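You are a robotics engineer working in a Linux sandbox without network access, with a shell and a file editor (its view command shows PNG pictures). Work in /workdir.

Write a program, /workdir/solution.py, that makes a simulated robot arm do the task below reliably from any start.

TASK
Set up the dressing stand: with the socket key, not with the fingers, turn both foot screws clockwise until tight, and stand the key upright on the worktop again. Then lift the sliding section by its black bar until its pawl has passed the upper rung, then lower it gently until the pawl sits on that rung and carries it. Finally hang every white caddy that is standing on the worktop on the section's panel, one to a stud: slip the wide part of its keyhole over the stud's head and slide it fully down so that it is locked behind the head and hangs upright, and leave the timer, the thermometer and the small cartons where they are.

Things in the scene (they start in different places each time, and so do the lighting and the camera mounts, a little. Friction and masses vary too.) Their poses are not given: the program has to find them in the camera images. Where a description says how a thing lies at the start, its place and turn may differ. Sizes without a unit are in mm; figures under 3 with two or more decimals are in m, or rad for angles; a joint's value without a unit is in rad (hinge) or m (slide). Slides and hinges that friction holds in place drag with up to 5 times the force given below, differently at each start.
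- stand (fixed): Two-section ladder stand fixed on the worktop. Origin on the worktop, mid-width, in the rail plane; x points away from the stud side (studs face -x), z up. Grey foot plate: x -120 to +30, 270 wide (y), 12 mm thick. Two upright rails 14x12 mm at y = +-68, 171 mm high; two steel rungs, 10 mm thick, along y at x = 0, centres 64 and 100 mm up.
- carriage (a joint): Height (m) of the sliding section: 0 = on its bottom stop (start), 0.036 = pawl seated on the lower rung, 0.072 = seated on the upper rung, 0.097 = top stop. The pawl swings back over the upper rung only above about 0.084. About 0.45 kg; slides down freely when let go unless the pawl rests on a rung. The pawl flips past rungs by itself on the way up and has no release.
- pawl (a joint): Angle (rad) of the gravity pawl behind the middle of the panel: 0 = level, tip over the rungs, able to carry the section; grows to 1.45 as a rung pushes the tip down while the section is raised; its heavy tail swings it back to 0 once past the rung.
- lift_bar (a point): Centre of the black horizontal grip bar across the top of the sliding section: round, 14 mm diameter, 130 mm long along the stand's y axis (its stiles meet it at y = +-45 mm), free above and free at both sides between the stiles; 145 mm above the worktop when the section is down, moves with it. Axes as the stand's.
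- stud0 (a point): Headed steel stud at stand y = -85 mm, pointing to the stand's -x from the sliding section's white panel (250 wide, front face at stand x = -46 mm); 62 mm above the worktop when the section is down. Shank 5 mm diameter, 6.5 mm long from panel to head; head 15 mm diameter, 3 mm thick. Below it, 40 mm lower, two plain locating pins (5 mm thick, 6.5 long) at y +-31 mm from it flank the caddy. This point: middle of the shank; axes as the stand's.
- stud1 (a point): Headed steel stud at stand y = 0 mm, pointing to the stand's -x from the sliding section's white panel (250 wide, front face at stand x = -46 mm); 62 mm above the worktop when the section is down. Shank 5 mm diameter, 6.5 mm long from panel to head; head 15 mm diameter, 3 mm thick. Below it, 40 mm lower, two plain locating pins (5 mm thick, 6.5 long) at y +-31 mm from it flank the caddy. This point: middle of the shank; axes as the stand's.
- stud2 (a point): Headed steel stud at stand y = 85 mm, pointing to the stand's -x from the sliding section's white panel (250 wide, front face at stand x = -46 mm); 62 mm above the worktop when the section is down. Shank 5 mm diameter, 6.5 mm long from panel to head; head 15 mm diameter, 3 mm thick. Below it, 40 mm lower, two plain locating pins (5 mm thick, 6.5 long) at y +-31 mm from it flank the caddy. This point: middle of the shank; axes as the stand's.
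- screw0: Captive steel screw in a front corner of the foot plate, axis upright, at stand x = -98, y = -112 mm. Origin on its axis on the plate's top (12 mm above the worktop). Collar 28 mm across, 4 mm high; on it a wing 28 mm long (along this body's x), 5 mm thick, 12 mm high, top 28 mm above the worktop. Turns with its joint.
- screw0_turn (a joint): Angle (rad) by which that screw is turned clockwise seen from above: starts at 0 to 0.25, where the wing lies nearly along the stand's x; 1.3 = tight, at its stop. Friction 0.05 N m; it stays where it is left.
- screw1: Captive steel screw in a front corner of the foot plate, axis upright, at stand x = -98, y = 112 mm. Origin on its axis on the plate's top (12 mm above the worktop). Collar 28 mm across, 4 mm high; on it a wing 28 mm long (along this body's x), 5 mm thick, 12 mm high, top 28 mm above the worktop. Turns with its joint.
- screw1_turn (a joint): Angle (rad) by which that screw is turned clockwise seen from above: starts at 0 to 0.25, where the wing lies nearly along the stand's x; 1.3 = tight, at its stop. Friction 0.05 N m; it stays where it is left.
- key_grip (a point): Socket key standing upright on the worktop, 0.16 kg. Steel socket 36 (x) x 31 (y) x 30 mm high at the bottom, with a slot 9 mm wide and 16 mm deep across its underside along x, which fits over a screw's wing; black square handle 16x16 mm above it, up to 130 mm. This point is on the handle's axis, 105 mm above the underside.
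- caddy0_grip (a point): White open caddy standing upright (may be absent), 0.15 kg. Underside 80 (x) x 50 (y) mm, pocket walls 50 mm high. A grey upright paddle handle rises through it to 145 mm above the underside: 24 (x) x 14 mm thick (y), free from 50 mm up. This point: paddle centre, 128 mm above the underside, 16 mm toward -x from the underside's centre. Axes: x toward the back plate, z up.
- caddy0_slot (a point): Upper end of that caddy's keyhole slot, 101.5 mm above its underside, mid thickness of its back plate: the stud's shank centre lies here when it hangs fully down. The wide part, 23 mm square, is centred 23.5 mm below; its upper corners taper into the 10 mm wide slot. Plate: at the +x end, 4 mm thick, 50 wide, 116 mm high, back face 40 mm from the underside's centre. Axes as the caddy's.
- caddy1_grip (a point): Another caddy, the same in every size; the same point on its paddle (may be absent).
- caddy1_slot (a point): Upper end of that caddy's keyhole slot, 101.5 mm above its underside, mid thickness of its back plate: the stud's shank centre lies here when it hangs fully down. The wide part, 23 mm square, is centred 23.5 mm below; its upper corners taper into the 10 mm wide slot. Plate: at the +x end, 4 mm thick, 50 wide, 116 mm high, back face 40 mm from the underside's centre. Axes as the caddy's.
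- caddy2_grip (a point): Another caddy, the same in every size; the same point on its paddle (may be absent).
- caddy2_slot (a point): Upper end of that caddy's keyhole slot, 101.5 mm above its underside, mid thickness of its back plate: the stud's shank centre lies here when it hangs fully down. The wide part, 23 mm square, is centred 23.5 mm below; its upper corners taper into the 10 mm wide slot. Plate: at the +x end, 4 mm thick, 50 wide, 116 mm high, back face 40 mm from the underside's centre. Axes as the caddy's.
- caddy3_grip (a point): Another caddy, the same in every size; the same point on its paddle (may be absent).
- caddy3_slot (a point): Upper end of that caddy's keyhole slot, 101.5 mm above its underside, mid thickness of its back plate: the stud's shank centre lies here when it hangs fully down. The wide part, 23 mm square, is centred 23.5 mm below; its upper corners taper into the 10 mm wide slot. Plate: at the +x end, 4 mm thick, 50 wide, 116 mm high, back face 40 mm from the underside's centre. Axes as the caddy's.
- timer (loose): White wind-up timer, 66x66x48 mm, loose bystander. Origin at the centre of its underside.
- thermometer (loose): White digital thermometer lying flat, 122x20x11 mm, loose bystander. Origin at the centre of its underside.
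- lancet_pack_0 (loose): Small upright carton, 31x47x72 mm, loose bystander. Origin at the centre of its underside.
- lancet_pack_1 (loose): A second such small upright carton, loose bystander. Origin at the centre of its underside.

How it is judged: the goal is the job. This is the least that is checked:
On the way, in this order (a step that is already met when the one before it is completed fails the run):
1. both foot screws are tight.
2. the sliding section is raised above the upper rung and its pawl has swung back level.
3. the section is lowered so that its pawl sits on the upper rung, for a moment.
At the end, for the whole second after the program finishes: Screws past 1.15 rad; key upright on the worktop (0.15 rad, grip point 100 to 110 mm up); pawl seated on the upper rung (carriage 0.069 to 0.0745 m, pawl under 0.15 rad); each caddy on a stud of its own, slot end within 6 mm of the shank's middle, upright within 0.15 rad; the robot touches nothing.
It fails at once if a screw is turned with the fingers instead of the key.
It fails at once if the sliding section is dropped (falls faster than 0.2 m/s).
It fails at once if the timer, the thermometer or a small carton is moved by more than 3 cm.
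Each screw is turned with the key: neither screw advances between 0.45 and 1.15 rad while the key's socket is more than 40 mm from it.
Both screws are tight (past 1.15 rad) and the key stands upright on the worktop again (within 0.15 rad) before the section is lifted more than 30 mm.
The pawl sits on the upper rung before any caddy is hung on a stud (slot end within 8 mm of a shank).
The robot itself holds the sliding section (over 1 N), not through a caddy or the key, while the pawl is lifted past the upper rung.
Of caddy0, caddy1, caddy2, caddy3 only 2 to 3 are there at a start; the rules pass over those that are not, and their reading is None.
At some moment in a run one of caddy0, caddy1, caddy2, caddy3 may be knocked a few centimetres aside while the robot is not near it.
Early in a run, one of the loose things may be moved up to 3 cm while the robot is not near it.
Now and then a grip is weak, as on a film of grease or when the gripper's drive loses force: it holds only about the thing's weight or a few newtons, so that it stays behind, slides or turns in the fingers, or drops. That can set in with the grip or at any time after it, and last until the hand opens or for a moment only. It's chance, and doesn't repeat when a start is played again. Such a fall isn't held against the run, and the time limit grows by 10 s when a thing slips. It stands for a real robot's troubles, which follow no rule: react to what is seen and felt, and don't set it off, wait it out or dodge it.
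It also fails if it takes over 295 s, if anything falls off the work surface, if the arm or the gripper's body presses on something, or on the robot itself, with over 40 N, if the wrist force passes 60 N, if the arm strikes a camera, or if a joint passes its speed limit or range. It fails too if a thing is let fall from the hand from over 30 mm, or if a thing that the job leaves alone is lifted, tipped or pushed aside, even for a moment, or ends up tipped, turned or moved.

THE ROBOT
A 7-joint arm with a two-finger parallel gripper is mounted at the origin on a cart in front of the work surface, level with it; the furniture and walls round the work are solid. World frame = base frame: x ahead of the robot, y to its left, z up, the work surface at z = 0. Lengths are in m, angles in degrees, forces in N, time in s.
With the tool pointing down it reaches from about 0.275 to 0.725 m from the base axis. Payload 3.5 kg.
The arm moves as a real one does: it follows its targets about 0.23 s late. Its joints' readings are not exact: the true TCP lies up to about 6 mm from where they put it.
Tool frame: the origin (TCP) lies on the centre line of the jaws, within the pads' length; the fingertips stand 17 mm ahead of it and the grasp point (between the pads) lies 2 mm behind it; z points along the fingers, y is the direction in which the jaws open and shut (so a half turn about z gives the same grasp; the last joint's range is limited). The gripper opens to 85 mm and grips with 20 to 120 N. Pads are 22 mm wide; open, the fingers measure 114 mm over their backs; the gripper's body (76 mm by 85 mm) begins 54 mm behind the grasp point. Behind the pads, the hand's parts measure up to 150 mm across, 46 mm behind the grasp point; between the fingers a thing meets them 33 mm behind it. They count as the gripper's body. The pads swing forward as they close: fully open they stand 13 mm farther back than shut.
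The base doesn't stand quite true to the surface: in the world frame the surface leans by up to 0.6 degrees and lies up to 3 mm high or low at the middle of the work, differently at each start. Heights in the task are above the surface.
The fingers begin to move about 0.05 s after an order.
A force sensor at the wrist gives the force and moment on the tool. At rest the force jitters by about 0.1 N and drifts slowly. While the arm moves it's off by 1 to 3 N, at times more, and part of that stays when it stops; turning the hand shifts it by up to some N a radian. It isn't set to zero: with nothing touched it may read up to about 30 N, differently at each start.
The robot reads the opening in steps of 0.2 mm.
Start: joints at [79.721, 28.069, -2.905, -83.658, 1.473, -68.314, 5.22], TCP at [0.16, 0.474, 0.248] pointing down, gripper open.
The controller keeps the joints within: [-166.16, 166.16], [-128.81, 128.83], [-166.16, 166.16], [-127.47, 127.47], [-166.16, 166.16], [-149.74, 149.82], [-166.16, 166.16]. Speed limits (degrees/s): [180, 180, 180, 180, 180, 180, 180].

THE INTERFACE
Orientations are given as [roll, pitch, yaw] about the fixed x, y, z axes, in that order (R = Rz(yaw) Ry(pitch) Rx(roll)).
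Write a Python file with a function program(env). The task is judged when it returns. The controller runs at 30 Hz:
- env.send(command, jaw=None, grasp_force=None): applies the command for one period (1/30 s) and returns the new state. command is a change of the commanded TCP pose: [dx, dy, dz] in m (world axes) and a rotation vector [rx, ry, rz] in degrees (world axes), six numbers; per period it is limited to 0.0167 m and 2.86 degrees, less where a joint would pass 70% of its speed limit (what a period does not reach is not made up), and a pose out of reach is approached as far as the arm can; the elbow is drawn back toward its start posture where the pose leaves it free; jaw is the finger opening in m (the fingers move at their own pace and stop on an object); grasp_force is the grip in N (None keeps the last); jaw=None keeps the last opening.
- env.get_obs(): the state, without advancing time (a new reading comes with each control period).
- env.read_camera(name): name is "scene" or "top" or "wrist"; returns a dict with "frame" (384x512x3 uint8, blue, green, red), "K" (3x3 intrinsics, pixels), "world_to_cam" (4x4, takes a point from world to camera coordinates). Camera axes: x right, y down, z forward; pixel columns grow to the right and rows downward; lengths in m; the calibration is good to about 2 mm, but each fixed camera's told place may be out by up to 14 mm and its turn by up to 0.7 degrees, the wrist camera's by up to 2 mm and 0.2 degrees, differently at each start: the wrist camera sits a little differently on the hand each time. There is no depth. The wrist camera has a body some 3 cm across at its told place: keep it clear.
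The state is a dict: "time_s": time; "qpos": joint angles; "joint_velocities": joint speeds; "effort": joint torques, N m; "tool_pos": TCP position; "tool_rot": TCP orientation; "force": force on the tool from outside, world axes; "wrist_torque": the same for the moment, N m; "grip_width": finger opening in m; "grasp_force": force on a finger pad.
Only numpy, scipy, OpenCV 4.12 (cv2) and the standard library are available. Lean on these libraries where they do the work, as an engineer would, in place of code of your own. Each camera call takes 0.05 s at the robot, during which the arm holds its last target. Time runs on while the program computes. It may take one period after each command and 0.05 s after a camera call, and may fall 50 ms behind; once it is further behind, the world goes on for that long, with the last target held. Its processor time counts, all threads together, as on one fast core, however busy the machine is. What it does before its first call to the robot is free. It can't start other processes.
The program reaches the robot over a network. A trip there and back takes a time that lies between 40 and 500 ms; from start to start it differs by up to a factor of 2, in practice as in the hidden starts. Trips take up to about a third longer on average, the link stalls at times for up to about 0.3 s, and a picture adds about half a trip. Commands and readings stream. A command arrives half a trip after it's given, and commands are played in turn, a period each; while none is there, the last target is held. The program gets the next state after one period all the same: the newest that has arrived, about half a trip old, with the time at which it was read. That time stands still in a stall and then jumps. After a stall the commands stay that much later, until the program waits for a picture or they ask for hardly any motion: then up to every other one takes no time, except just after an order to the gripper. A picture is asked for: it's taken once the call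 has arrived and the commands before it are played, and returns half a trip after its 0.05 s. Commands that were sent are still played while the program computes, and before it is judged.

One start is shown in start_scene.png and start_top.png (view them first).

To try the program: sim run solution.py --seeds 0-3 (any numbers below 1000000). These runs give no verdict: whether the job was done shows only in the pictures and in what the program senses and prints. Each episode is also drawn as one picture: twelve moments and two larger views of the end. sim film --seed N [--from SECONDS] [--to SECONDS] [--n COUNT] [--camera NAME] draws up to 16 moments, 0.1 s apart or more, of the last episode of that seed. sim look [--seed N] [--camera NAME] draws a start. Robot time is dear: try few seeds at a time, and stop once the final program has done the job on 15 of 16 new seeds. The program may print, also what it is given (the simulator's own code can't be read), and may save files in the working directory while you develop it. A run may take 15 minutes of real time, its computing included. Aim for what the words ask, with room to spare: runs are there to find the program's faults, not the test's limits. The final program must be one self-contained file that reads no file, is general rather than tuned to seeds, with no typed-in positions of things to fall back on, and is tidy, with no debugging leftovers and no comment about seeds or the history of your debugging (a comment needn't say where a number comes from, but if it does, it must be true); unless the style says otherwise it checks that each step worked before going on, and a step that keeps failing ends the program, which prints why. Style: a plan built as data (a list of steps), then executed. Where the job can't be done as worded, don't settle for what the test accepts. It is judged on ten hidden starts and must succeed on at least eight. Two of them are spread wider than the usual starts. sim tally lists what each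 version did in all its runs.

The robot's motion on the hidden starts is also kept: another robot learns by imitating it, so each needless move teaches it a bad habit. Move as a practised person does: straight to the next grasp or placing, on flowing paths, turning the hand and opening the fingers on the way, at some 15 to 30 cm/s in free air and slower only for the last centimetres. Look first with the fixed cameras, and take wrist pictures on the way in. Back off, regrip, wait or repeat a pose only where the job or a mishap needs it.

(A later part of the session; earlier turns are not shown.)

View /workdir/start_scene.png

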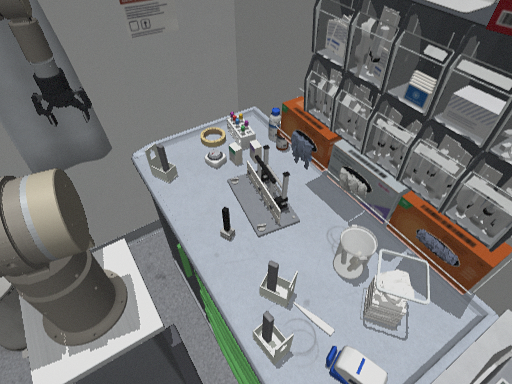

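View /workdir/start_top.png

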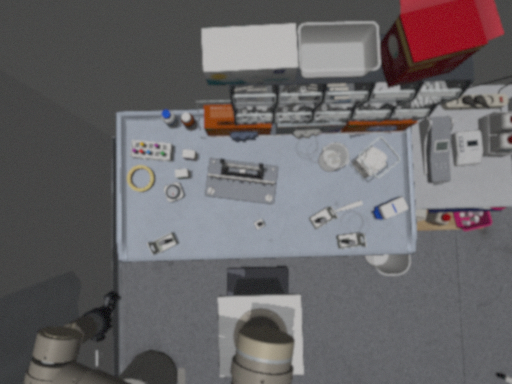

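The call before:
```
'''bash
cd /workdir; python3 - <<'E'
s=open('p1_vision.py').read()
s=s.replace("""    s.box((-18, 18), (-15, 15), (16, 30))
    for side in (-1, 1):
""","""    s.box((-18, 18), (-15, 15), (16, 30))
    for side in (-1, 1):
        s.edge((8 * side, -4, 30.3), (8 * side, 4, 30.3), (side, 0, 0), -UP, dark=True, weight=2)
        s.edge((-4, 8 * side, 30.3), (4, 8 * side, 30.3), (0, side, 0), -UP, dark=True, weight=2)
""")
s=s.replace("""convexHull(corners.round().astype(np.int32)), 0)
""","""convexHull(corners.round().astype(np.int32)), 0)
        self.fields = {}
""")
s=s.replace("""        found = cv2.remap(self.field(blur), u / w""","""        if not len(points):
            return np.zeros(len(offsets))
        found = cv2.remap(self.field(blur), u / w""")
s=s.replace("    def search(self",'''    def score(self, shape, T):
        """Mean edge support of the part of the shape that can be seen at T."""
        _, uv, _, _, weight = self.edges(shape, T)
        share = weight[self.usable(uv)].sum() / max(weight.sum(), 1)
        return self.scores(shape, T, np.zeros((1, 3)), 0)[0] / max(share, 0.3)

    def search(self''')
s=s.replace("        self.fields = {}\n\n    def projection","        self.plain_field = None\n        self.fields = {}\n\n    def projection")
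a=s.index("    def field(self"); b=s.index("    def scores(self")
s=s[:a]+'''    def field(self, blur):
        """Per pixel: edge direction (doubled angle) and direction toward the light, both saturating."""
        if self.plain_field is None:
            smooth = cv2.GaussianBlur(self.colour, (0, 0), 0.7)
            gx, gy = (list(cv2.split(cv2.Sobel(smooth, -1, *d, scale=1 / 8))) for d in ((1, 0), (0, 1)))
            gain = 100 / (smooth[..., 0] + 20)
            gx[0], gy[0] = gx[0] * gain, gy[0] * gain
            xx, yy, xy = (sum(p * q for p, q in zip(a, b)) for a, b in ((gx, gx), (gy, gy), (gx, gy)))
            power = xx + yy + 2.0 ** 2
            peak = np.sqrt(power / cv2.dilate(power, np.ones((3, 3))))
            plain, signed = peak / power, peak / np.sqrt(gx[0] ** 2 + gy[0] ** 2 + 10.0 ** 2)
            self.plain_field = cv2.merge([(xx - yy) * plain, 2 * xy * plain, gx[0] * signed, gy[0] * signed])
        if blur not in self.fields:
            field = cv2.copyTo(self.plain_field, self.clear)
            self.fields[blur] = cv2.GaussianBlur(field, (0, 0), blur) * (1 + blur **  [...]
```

```text
seed 1: ran (58.88 s, 1.4 s of it while the program computed)
  peaks (forces smoothed over 0.04 s; joint_speed as a share of its limit): {'wrist_N': 56.74, 'joint_speed': 0.44}
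  printed:
        [0.0] mount [-0.484  1.14   0.267] 0.955
        [0.0] survey [680. -15.   0.   0.   0.   0.] [495. -27.   0.   0.   0.  90.] [ 460.4 -307.     0.     0.     0.   -26. ] [342.  253.9   0.    0.    0.  120. ]
       1.0 s  take the key
        [3.6] stand [688.3 -26.3   2.2   0.1  -0.    0.5] [0.626 0.777 0.787]
        [3.6] standing [504.1 -40.6   3.3   0.   -0.   86.7] [0.612 0.365] guess [503.3 -38.3   2.2   0.    0.   90. ]
        [5.1] closed 0.016 29.629
        [5.5] load [   0.8    0.1 -102.9    0.5    0.    90. ] [0.524 0.545] [0.718 0.664] was [   0.    0. -103.    0.    0.   90.]
       5.7 s  tighten the right screw
        [5.5] carry 1.0 1.416
        [7.5] load [   0.4    0.1 -103.4    1.     0.    90. ] [0.519] [0.729] was [   0.8    0.1 -102.9    0.5    0.    90. ]
        [7.5] stand [686.6 -25.5   3.    0.1  -0.    0.8] [0.652 0.652]
        [7.5] wing right 0.04 0.532 0.23 [-0.  -0.1  0.  -0.  -0.  -2.7] 0.714
        [11.1] turned 1.0 1.487 -0.041 [-5.41  -1.055  0.108 -0.056  0.139  0.17 ] 0.015
        [11.8] load [   0.1    0.1 -103.5    1.2    0.    90. ] [0.496] [0.741] was [   0.4    0.1 -103.4    1.     0.    90. ]
      12.0 s  tighten the left screw
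        [11.8] carry 1.0 1.245
        [13.7] load [   0.1    0.  -103.9    1.4    0.    90. ] [0.518] [0.688] was [   0.1    0.1 -103.5    1.2    0.    90. ]
        [13.7] stand [687.3 -24.7   0.5   0.1   0.1   0.7] [0.667 0.676]
        [13.7] wing left 0.24 0.527 0.154 [  0.  -0.   0.   0.  -0. -14.] 0.737
        [17.2] turned 1.0 1.499 0.111 [-2.541 -2.526 -1.417 -0.478 -0.582  0.398] 0.015
        [17.9] load [  -0.1    0.1 -104.2    1.4    0.    90. ] [0.481] [0.692] was [   0.1    0.  -103.9    1.4    0.    90. ]
      18.1 s  stand the key on the worktop
        [17.9] spot [467.    2.7   0.9   0.1  -0.1  99.8] [-0.22  0.03  0.  ]
        [17.9] carry 0.0 0.905
        [19.8] touch 1.0 [467.4   2.3   2.8   0.   -0.1  99.7] [467.    2.7   0.9   0.1  -0.1  99.8]
      19.9 s  seat the section on the upper rung
        [22.0] section 0.0 0.779 0.346
        [22.0] stand [686.6 -24.9   1.    0.1   0.1   0.4] [0.772 0.773]
        [22.0] wing right -0.08 0.0 0.0 [ 0.   0.  -0.   0.   0.   4.6] 0.0
        [22.0] wing left 1.32 0.441 0.167 [ -0.4  -0.    0.1   0.   -0.  -75.2] 0.768
        [23.4] closed 0.013 37.478
        [24.7] section 0.09 0.378 0.273
        [24.7] bar top 0.0 0.089 [ 5.791 -1.94  -5.176 -0.378 -1.145  0.014]
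        [26.1] seated 1.0 0.072 [ 3.025  2.162  2.563  0.462 -0.537  0.005]
      26.4 s  take a caddy
        [28.5] standing [ 465.9 -322.2    1.9   -0.1   -0.1  -29.3] [0.681] guess [ 468.7 -318.3    2.2    0.     0.   -26. ]
        [30.0] closed 0.014 30.534
        [30.4] load [  16.5   -0.3 -119.9   -0.    -0.3    0. ] [0.777] [0.901] was [  16.    0. -120.    0.    0.    0.]
      30.5 s  hang it on the right stud
        [30.4] carry 0.0 1.355
        [32.2] load [  16.6   -0.3 -119.6   -0.1   -0.3    0.1] [0.781] [0.926] was [  16.5   -0.3 -119.9   -0.    -0.3    0. ]
        [32.2] stand [688.4 -26.8   3.    0.1  -0.1   0.5] [0.814 0.812]
        [35.1] down 1.0 [-0.793  0.095  4.315  0.04  -0.023  0.023] [-0.86  -0.314 -2.286]
        [35.2] hung [-4.9 -0.5 -4.2  0.1  0.6  0.1] [-3.908 -0.631 -4.583] 0.76
      35.5 s  take a caddy
        [37.7] standing [349.4 248.6   1.5   0.1  -0.1 119.3] [0.696] guess [350.3 242.6   2.2   0.    0.  120. ]
        [39.2] closed 0.014 28.813
        [39.6] load [  16.4   -0.  -119.7   -0.    -0.4    0.1] [0.739] [0.879] was [  16.    0. -120.    0.    0.    0.]
      39.7 s  hang it on the left stud
        [39.6] carry 0.0 2.056
        [42.1] load [  16.5   -0.2 -120.    -0.    -0.5    0.1] [0.803] [0.912] was [  16.4   -0.  -119.7   -0.    -0.4    0.1]
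        [42.1] stand [688.6 -25.9   3.5   0.2  -0.1   0.5] [0.788 0.788]
        [45.0] down 1.0 [-0.593 -0.221  3.987  0.013 -0.028 -0.003] [-0.92  -0.264 -3.026]
        [45.2] hung [-6.3 -1.  -7.7 -0.1  1.  -0.4] [-4.584 -1.11  -8.379] 0.679
              failed: the caddy fell out of the hand
      45.4 s  hang it on the left stud
        [45.9] standing [595.7  57.    7.8   0.   -0.1   0.4] [0.456] guess [601.4  58.2   3.5   0.    0.    0.4]
        [45.9] standing [595.7  57.    7.8   0.   -0.1   0.4] [0.456] guess [601.4  58.2   3.5   0.    0.    0.4]
        [47.8] closed 0.014 32.41
        [48.1] load [  24.5   -0.1 -108.2   -0.3   -3.4    0.2] [0.524 0.629] [0.521 0.746] was [  16.   -0. -120.    0.    0.   -0.]
        [48.4] touch 1.0 [602.5  56.5  45.6  -0.3  -3.3   0.4] [595.4  56.9   8.8   0.    0.    0.4]
              failed: the caddy slipped in the fingers
      48.5 s  hang it on the left stud
        [49.1] standing [592.7  56.5   7.3   0.1  -0.1   0.4] [0.411] guess [595.4  56.9   8.8   0.    0.    0.4]
        [49.1] standing [592.7  56.5   7.3   0.1  -0.1   0.4] [0.411] guess [595.4  56.9   8.8   0.    0.    0.4]
        [50.7] closed 0.014 32.73
        [51.1] load [  19.6    0.1 -108.3   -0.3    0.4    0.2] [0.543 0.61 ] [0.572 0.687] was [  16.    0. -120.    0.    0.    0.]
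        [51.4] touch 1.0 [594.4  56.8  44.5  -0.3   0.5   0.6] [592.4  56.4   8.3   0.    0.    0.4]
              failed: the caddy slipped in the fingers
      51.6 s  hang it on the left stud
        [52.1] standing [597.1  55.7  16.1  -0.1   0.1   0.3] [0.534] guess [592.4  56.4   8.3   0.    0.    0.4]
        [53.5] closed 0.014 33.69
        [53.9] load [  20.5   -0.4 -116.4   -0.2    0.1    0.2] [0.478 0.515] [0.585 0.619] was [  16.    0. -120.    0.    0.    0.]
        [53.9] carry 0.0 0.42
        [56.0] load [  28.1   -0.8 -116.1   -0.4   -5.7    0.1] [0.548 0.627] [0.638 0.712] was [  20.5   -0.4 -116.4   -0.2    0.1    0.2]
        [56.0] carry 0.0 0.311
        [56.6] load [  13.9    0.1 -147.4   -0.4    5.4    0.1] [0.255 0.439] [0.345 0.379] was [  28.1   -0.8 -116.1   -0.4   -5.7    0.1]
        [56.6] spot [597.1  55.7  16.1   0.2  -0.1   0.3] [-0.091  0.083  0.012]
        [56.6] carry 0.0 0.497
        [57.4] touch 1.0 [581.4  58.   38.1   0.3  -0.3   0.3] [597.1  55.7  16.1   0.2  -0.1   0.3]
              failed: the caddy slipped in the fingers
    Stopped: could not hang it on the left stud in 4 tries.
    LOGID 372907
seed 2: ran (65.72 s, 0.88 s of it while the program computed)
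  peaks (forces smoothed over 0.04 s; joint_speed as a share of its limit): {'wrist_N': 44.94, 'joint_speed': 0.57}
  printed:
        [0.0] mount [-1.259 -0.41  -0.25 ] 0.964
        [0.0] survey [ 597. -117.    0.    0.    0.  -36.] [523.  78.   0.   0.   0. 120.] [ 388.9 -246.     0.     0.     0.    94. ] [515.  315.5   0.    0.    0.  160. ] [ 430.7  441.1    0.     0.     0.  -146. ]
       1.1 s  take the key
        [3.4] stand [ 600.6 -124.     2.7    0.3   -0.5  -36.4] [0.655 0.703 0.72 ]
        [3.4] standing [529.3  78.    0.9   0.   -0.1 136.7] [0.585 0.35 ] guess [526.6  71.    2.7   0.    0.  120. ]
        [5.2] closed 0.016 33.443
        [5.7] load [  -0.3    0.3 -103.4    0.6   -0.    90. ] [0.61  0.625] [0.815 0.829] was [   0.    0. -103.    0.    0.   90.]
       5.9 s  tighten the left screw
        [5.7] carry 1.0 0.57
        [6.8] load [  -0.3    0.3 -103.6    0.6   -0.    90. ] [0.614] [0.799] was [  -0.3    0.3 -103.4    0.6   -0.    90. ]
        [6.8] stand [ 600.4 -123.9    1.8    0.4   -0.4  -36. ] [0.739 0.728]
        [6.8] wing left 0.04 0.708 0.27 [-0.2  0.6 -0.2 -0.  -0.  -2. ] 0.961
        [10.6] turned 1.0 1.498 0.312 [-2.194 -1.369  0.247 -0.444 -0.614  0.556] 0.015
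        [11.3] load [  -0.3    0.3 -103.2    0.5   -0.    90. ] [0.54] [0.809] was [  -0.3    0.3 -103.6    0.6   -0.    90. ]
      11.5 s  tighten the right screw
        [11.3] carry 1.0 1.292
        [13.1] load [  -0.3    0.4 -103.5    0.7   -0.    90. ] [0.578] [0.797] was [  -0.3    0.3 -103.2    0.5   -0.    90. ]
        [13.1] stand [ 599.6 -125.8    2.5    0.3   -0.3  -36.6] [0.756 0.749]
        [13.1] wing right 0.0 0.661 0.263 [-0.   0.4 -0.1 -0.  -0.  -1.3] 0.925
        [16.9] turned 1.0 1.488 0.329 [-3.101 -2.77   0.986 -0.832 -0.121  0.491] 0.015
        [17.7] load [  -0.6   -0.7 -104.1    0.6    0.    90. ] [0.575] [0.804] was [  -0.3    0.4 -103.5    0.7   -0.    90. ]
      17.9 s  stand the key on the worktop
        [17.7] spot [381.1  -0.7   1.2  -0.3  -0.3  63.1] [-0.25 -0.03 -0.  ]
        [17.7] carry 1.0 0.975
        [20.4] touch 1.0 [381.   -0.8  -0.   -0.3  -0.3  63.1] [381.1  -0.7   1.2  -0.3  -0.3  63.1]
      20.8 s  seat the section on the upper rung
        [23.1] section 0.0 0.652 0.353
        [23.1] stand [ 599.7 -124.3    1.5    0.5   -0.3  -36.6] [0.792 0.79 ]
        [23.1] wing right 0.32 0.002 0.001 [  0.    0.    0.    0.    0.  -18.3] 0.0
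        [23.1] wing left 1.28 0.481 0.216 [ -0.5   0.3   0.1   0.   -0.  -74.2] 0.657
        [24.9] closed 0.013 37.243
        [26.2] section 0.091 0.395 0.289
        [26.2] bar top 0.0 0.091 [ 0.849 -1.404 -5.464 -0.234 -0.161  0.038]
        [27.8] seated 1.0 0.072 [-3.527 -0.671  3.059 -0.136  0.725  0.043]
        [28.0] track 0.326 0.313 [ 392.4 -253.     2.7    0.     0.    94. ] [ 387.4 -253.     2.7    0.     0.    94. ] 0.0
      28.2 s  take a caddy
        [29.6] standing [ 390.3 -251.1   -2.5   -0.3   -0.1   90.6] [0.795] guess [ 392.4 -253.     2.7    0.     0.    94. ]
        [31.3] closed 0.014 28.379
        [31.8] load [  16.4   -0.7 -119.9   -0.    -0.3   -0.1] [0.784] [0.859] was [  16.   -0. -120.    0.    0.   -0.]
      32.0 s  hang it on the right stud
        [31.8] carry 1.0 2.156
        [34.6] load [  16.1   -0.8 -119.6   -0.1   -0.3   -0. ] [0.784] [0.913] was [  16.4   -0.7 -119.9   -0.    -0.3   -0.1]
        [34.6] stand [ 599.8 -126.9    1.9    0.5   -0.3  -36.5] [0.842 0.842]
        [37.3] down 1.0 [-1.025  1.139  6.439  0.017  0.001  0.013] [-1.161  0.108 -1.188]
        [37.5] hung [ 0.3 -0.6 -3.8 -0.1 -0.1 -0.3] [ 0.095 -0.59  -3.727] 0.64
      38.0 s  take a caddy
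        [41.1] standing [514.7 306.4   2.5  -0.1  -0.  157. ] [0.657] guess [518.5 308.5   2.7   0.    0.  160. ]
        [42.8] closed 0.014 31.04
        [43.2] load [  14.5   -0.5 -121.6   -0.1    0.2   -0. ] [0.784] [0.938] was [  16.    0. -120.    0.    0.    0.]
      43.4 s  hang it on the middle stud
        [43.2] carry 1.0 3.011
        [46.8] load [  14.4   -0.6 -122.2   -0.1    0.2   -0. ] [0.79] [0.946] was [  14.5   -0.5 -121.6   -0.1    0.2   -0. ]
        [46.8] stand [ 599.5 -126.5    1.9    0.5   -0.3  -36.5] [0.627 0.633]
        [49.4] down 1.0 [-0.845  1.068  6.22  -0.017 -0.015  0.005] [-1.117  0.045 -0.968]
        [49.6] hung [ 0.3 -0.7 -4.8 -0.1 -0.5 -0. ] [-0.624 -0.507 -4.445] 0.815
        [49.6] track 0.137 0.453 [ 434.3  434.     2.7    0.     0.  -146. ] [ 399.3  459.     2.7    0.     0.  -158. ] 0.0
      50.0 s  take a caddy
        [53.6] standing [ 401.8  465.2    3.5   -0.1    0.3 -153.9] [0.645] guess [ 399.3  459.     2.7    0.     0.  -158. ]
        [55.3] closed 0.014 33.045
        [55.7] load [  16.4   -0.3 -120.    -0.    -0.1    0. ] [0.726] [0.885] was [  16.    0. -120.    0.    0.    0.]
      55.9 s  hang it on the left stud
        [55.7] carry 1.0 3.629
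        [60.0] load [  -3.2   -0.7 -124.4   -0.1    8.5    0. ] [0.365 0.803] [0.377 0.948] was [  16.4   -0.3 -120.    -0.    -0.1    0. ]
        [60.0] carry 0.0 0.386
        [60.6] load [  -3.4   -0.7 -124.6   -0.1    8.6    0. ] [0.819] [0.954] was [  -3.2   -0.7 -124.4   -0.1    8.5    0. ]
        [60.6] stand [ 599.7 -125.2    3.1    0.6   -0.4  -36.5] [0.689 0.703]
        [63.0] down 1.0 [-1.557  1.572  5.955 -0.024  0.016 -0.006] [-0.7   -0.014  0.75 ]
        [63.2] hung [-1.9 -0.4 -4.3  0.1 -0.7 -0.1] [-3.136 -0.617 -3.883] 0.782
      63.4 s  withdraw
      64.3 s  look for caddies left standing
    Done.
    LOGID 411846
seed 3: ran (50.59 s, 1.19 s of it while the program computed)
  peaks (forces smoothed over 0.04 s; joint_speed as a share of its limit): {'wrist_N': 21.75, 'joint_speed': 0.41}
  printed:
        [0.0] mount [ 0.397 -0.274  0.472] 0.989
        [0.0] survey [610.  70.   0.   0.   0.  32.] [474. -43.   0.   0.   0. 150.] [ 432.9 -315.5    0.     0.     0.  -134. ] [ 356.5 -432.6    0.     0.     0.   -66. ]
       0.8 s  take the key
        [3.3] stand [619.8  75.    3.1   0.1  -0.7  31.6] [0.802 0.814 0.838]
        [3.3] standing [480.1 -36.6   2.4  -0.    0.1 142.5] [0.46  0.341] guess [483.8 -38.    3.1   0.    0.  150. ]
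        [4.9] closed 0.016 28.536
        [5.3] load [  -0.1   -0.5 -103.    -0.1   -0.    90.1] [0.53  0.527] [0.574 0.707] was [   0.    0. -103.    0.    0.   90.]
       5.5 s  tighten the right screw
        [5.3] carry 0.0 1.143
        [6.8] load [  -1.1   -0.4 -107.2   -0.4   -0.    90.1] [0.433 0.472] [0.566 0.598] was [  -0.1   -0.5 -103.    -0.1   -0.    90.1]
        [6.8] carry 0.0 0.2
        [7.2] load [  -1.1   -0.4 -107.3   -0.5   -0.    90.1] [0.473] [0.561] was [  -1.1   -0.4 -107.2   -0.4   -0.    90.1]
        [7.2] stand [618.3  74.5   1.5   0.1  -0.6  31.7] [0.684 0.688]
        [7.2] wing right 0.0 0.327 0.157 [-0.3 -0.3  0.   0.  -0.  -0.4] 0.606
        [11.0] turned 1.0 1.488 0.236 [ 3.643 -2.928  2.317 -0.694 -0.808  0.401] 0.015
        [11.7] load [  -1.2   -0.5 -107.7   -0.5    0.    90.1] [0.469] [0.605] was [  -1.1   -0.4 -107.3   -0.5   -0.    90.1]
      11.8 s  tighten the left screw
        [11.7] carry 1.0 1.245
        [13.5] load [  -1.2   -0.3 -107.8   -0.5   -0.    90.1] [0.527 0.534] [0.62  0.705] was [  -1.2   -0.5 -107.7   -0.5    0.    90.1]
        [13.5] stand [618.4  75.8   0.6   0.1  -0.6  31.7] [0.735 0.735]
        [13.5] wing left 0.16 0.4 0.162 [ -0.    0.   -0.    0.   -0.  -10.2] 0.585
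        [17.1] turned 1.0 1.491 0.231 [ 3.695 -2.577 -0.242 -0.554 -0.823  0.424] 0.015
        [17.8] load [  -1.4   -0.6 -108.5   -0.5    0.    90.2] [0.495] [0.66] was [  -1.2   -0.3 -107.8   -0.5   -0.    90.1]
      17.9 s  stand the key on the worktop
        [17.8] spot [393.7  78.2  -1.2  -0.6   0.  131.3] [-0.19  0.12  0.  ]
        [17.8] carry 0.0 0.681
        [19.9] touch 1.0 [393.5  78.4  -2.7  -0.6   0.  131.2] [393.7  78.2  -1.2  -0.6   0.  131.3]
      20.1 s  seat the section on the upper rung
        [22.1] section 0.0 0.655 0.237
        [22.1] stand [618.1  75.5   0.8  -0.2  -0.8  31.5] [0.753 0.753]
        [22.1] wing right -0.08 0.0 0.0 [ 0.  -0.  -0.   0.   0.   4.6] 0.0
        [22.1] wing left 1.32 0.349 0.146 [ -0.4  -0.2   0.    0.    0.  -75.5] 0.623
        [23.5] closed 0.013 36.752
        [24.8] section 0.09 0.355 0.239
        [24.8] bar top 0.0 0.09 [ 4.156 -0.251 -5.038  0.015 -0.806  0.032]
        [26.1] seated 1.0 0.072 [-2.827  2.46   3.043  0.471  0.54   0.032]
      26.4 s  take a caddy
        [30.2] standing [ 435.7 -318.2   -1.5    0.1    0.2 -136.3] [0.603] guess [ 442.7 -310.5    3.1    0.     0.  -134. ]
        [31.8] closed 0.014 30.39
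        [32.2] load [  15.1   -0.1 -120.7    0.     0.4   -0. ] [0.734] [0.886] was [  16.    0. -120.    0.    0.    0.]
      32.4 s  hang it on the middle stud
        [32.2] carry 0.0 2.691
        [35.4] load [  14.7    0.1 -121.     0.     0.6    0. ] [0.718] [0.84] was [  15.1   -0.1 -120.7    0.     0.4   -0. ]
        [35.4] stand [620.4  74.5   2.   -0.2  -1.   31.6] [0.814 0.817]
        [38.0] down 1.0 [-1.354  0.236  4.09   0.152  0.03   0.033] [-1.689 -0.645 -0.563]
        [38.1] hung [ 0.8 -0.5 -3.2 -0.2 -0.3 -0.1] [ 0.251 -0.201 -2.958] 0.717
        [38.1] track 0.059 0.532 [ 366.3 -427.6    3.1    0.     0.   -66. ] [ 341.3 -362.6    3.1    0.     0.   -66. ] 0.0
      38.4 s  take a caddy
        [40.5] standing [ 334.5 -364.6   -4.7    0.2   -0.1  -69.3] [0.531] guess [ 341.3 -362.6    3.1    0.     0.   -66. ]
        [42.1] closed 0.014 28.043
        [42.5] load [  17.     0.2 -118.9    0.    -0.6    0.1] [0.68] [0.834] was [  16.    0. -120.    0.    0.    0.]
      42.6 s  hang it on the right stud
        [42.5] carry 0.0 1.867
        [44.8] load [  17.2    0.3 -118.7    0.1   -0.6    0.1] [0.679] [0.808] was [  17.     0.2 -118.9    0.    -0.6    0.1]
        [44.8] stand [620.3  74.5   2.5  -0.2  -1.   31.6] [0.711 0.711]
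        [47.4] down 1.0 [-1.151 -0.021  3.859  0.086  0.031  0.033] [-1.626 -0.573 -1.418]
        [47.6] hung [-4.8 -1.2 -4.1 -0.3  0.6  0. ] [-3.863 -0.649 -4.446] 0.628
      47.7 s  withdraw
      48.5 s  look for caddies left standing
        [48.5] more [0.151 0.28  0.27  0.243 0.24  0.238 0.222 0.221 0.202 0.2   0.188 0.185 0.177 0.169 0.162 0.161 0.155 0.154 0.121 0.099]
    Done.
    LOGID 200130
seed 1 drawn, picture: /workdir/pics/film_23_1.png
seed 2 drawn, picture: /workdir/pics/film_23_2.png
seed 3 drawn, picture: /workdir/pics/film_23_3.png
3 run
```

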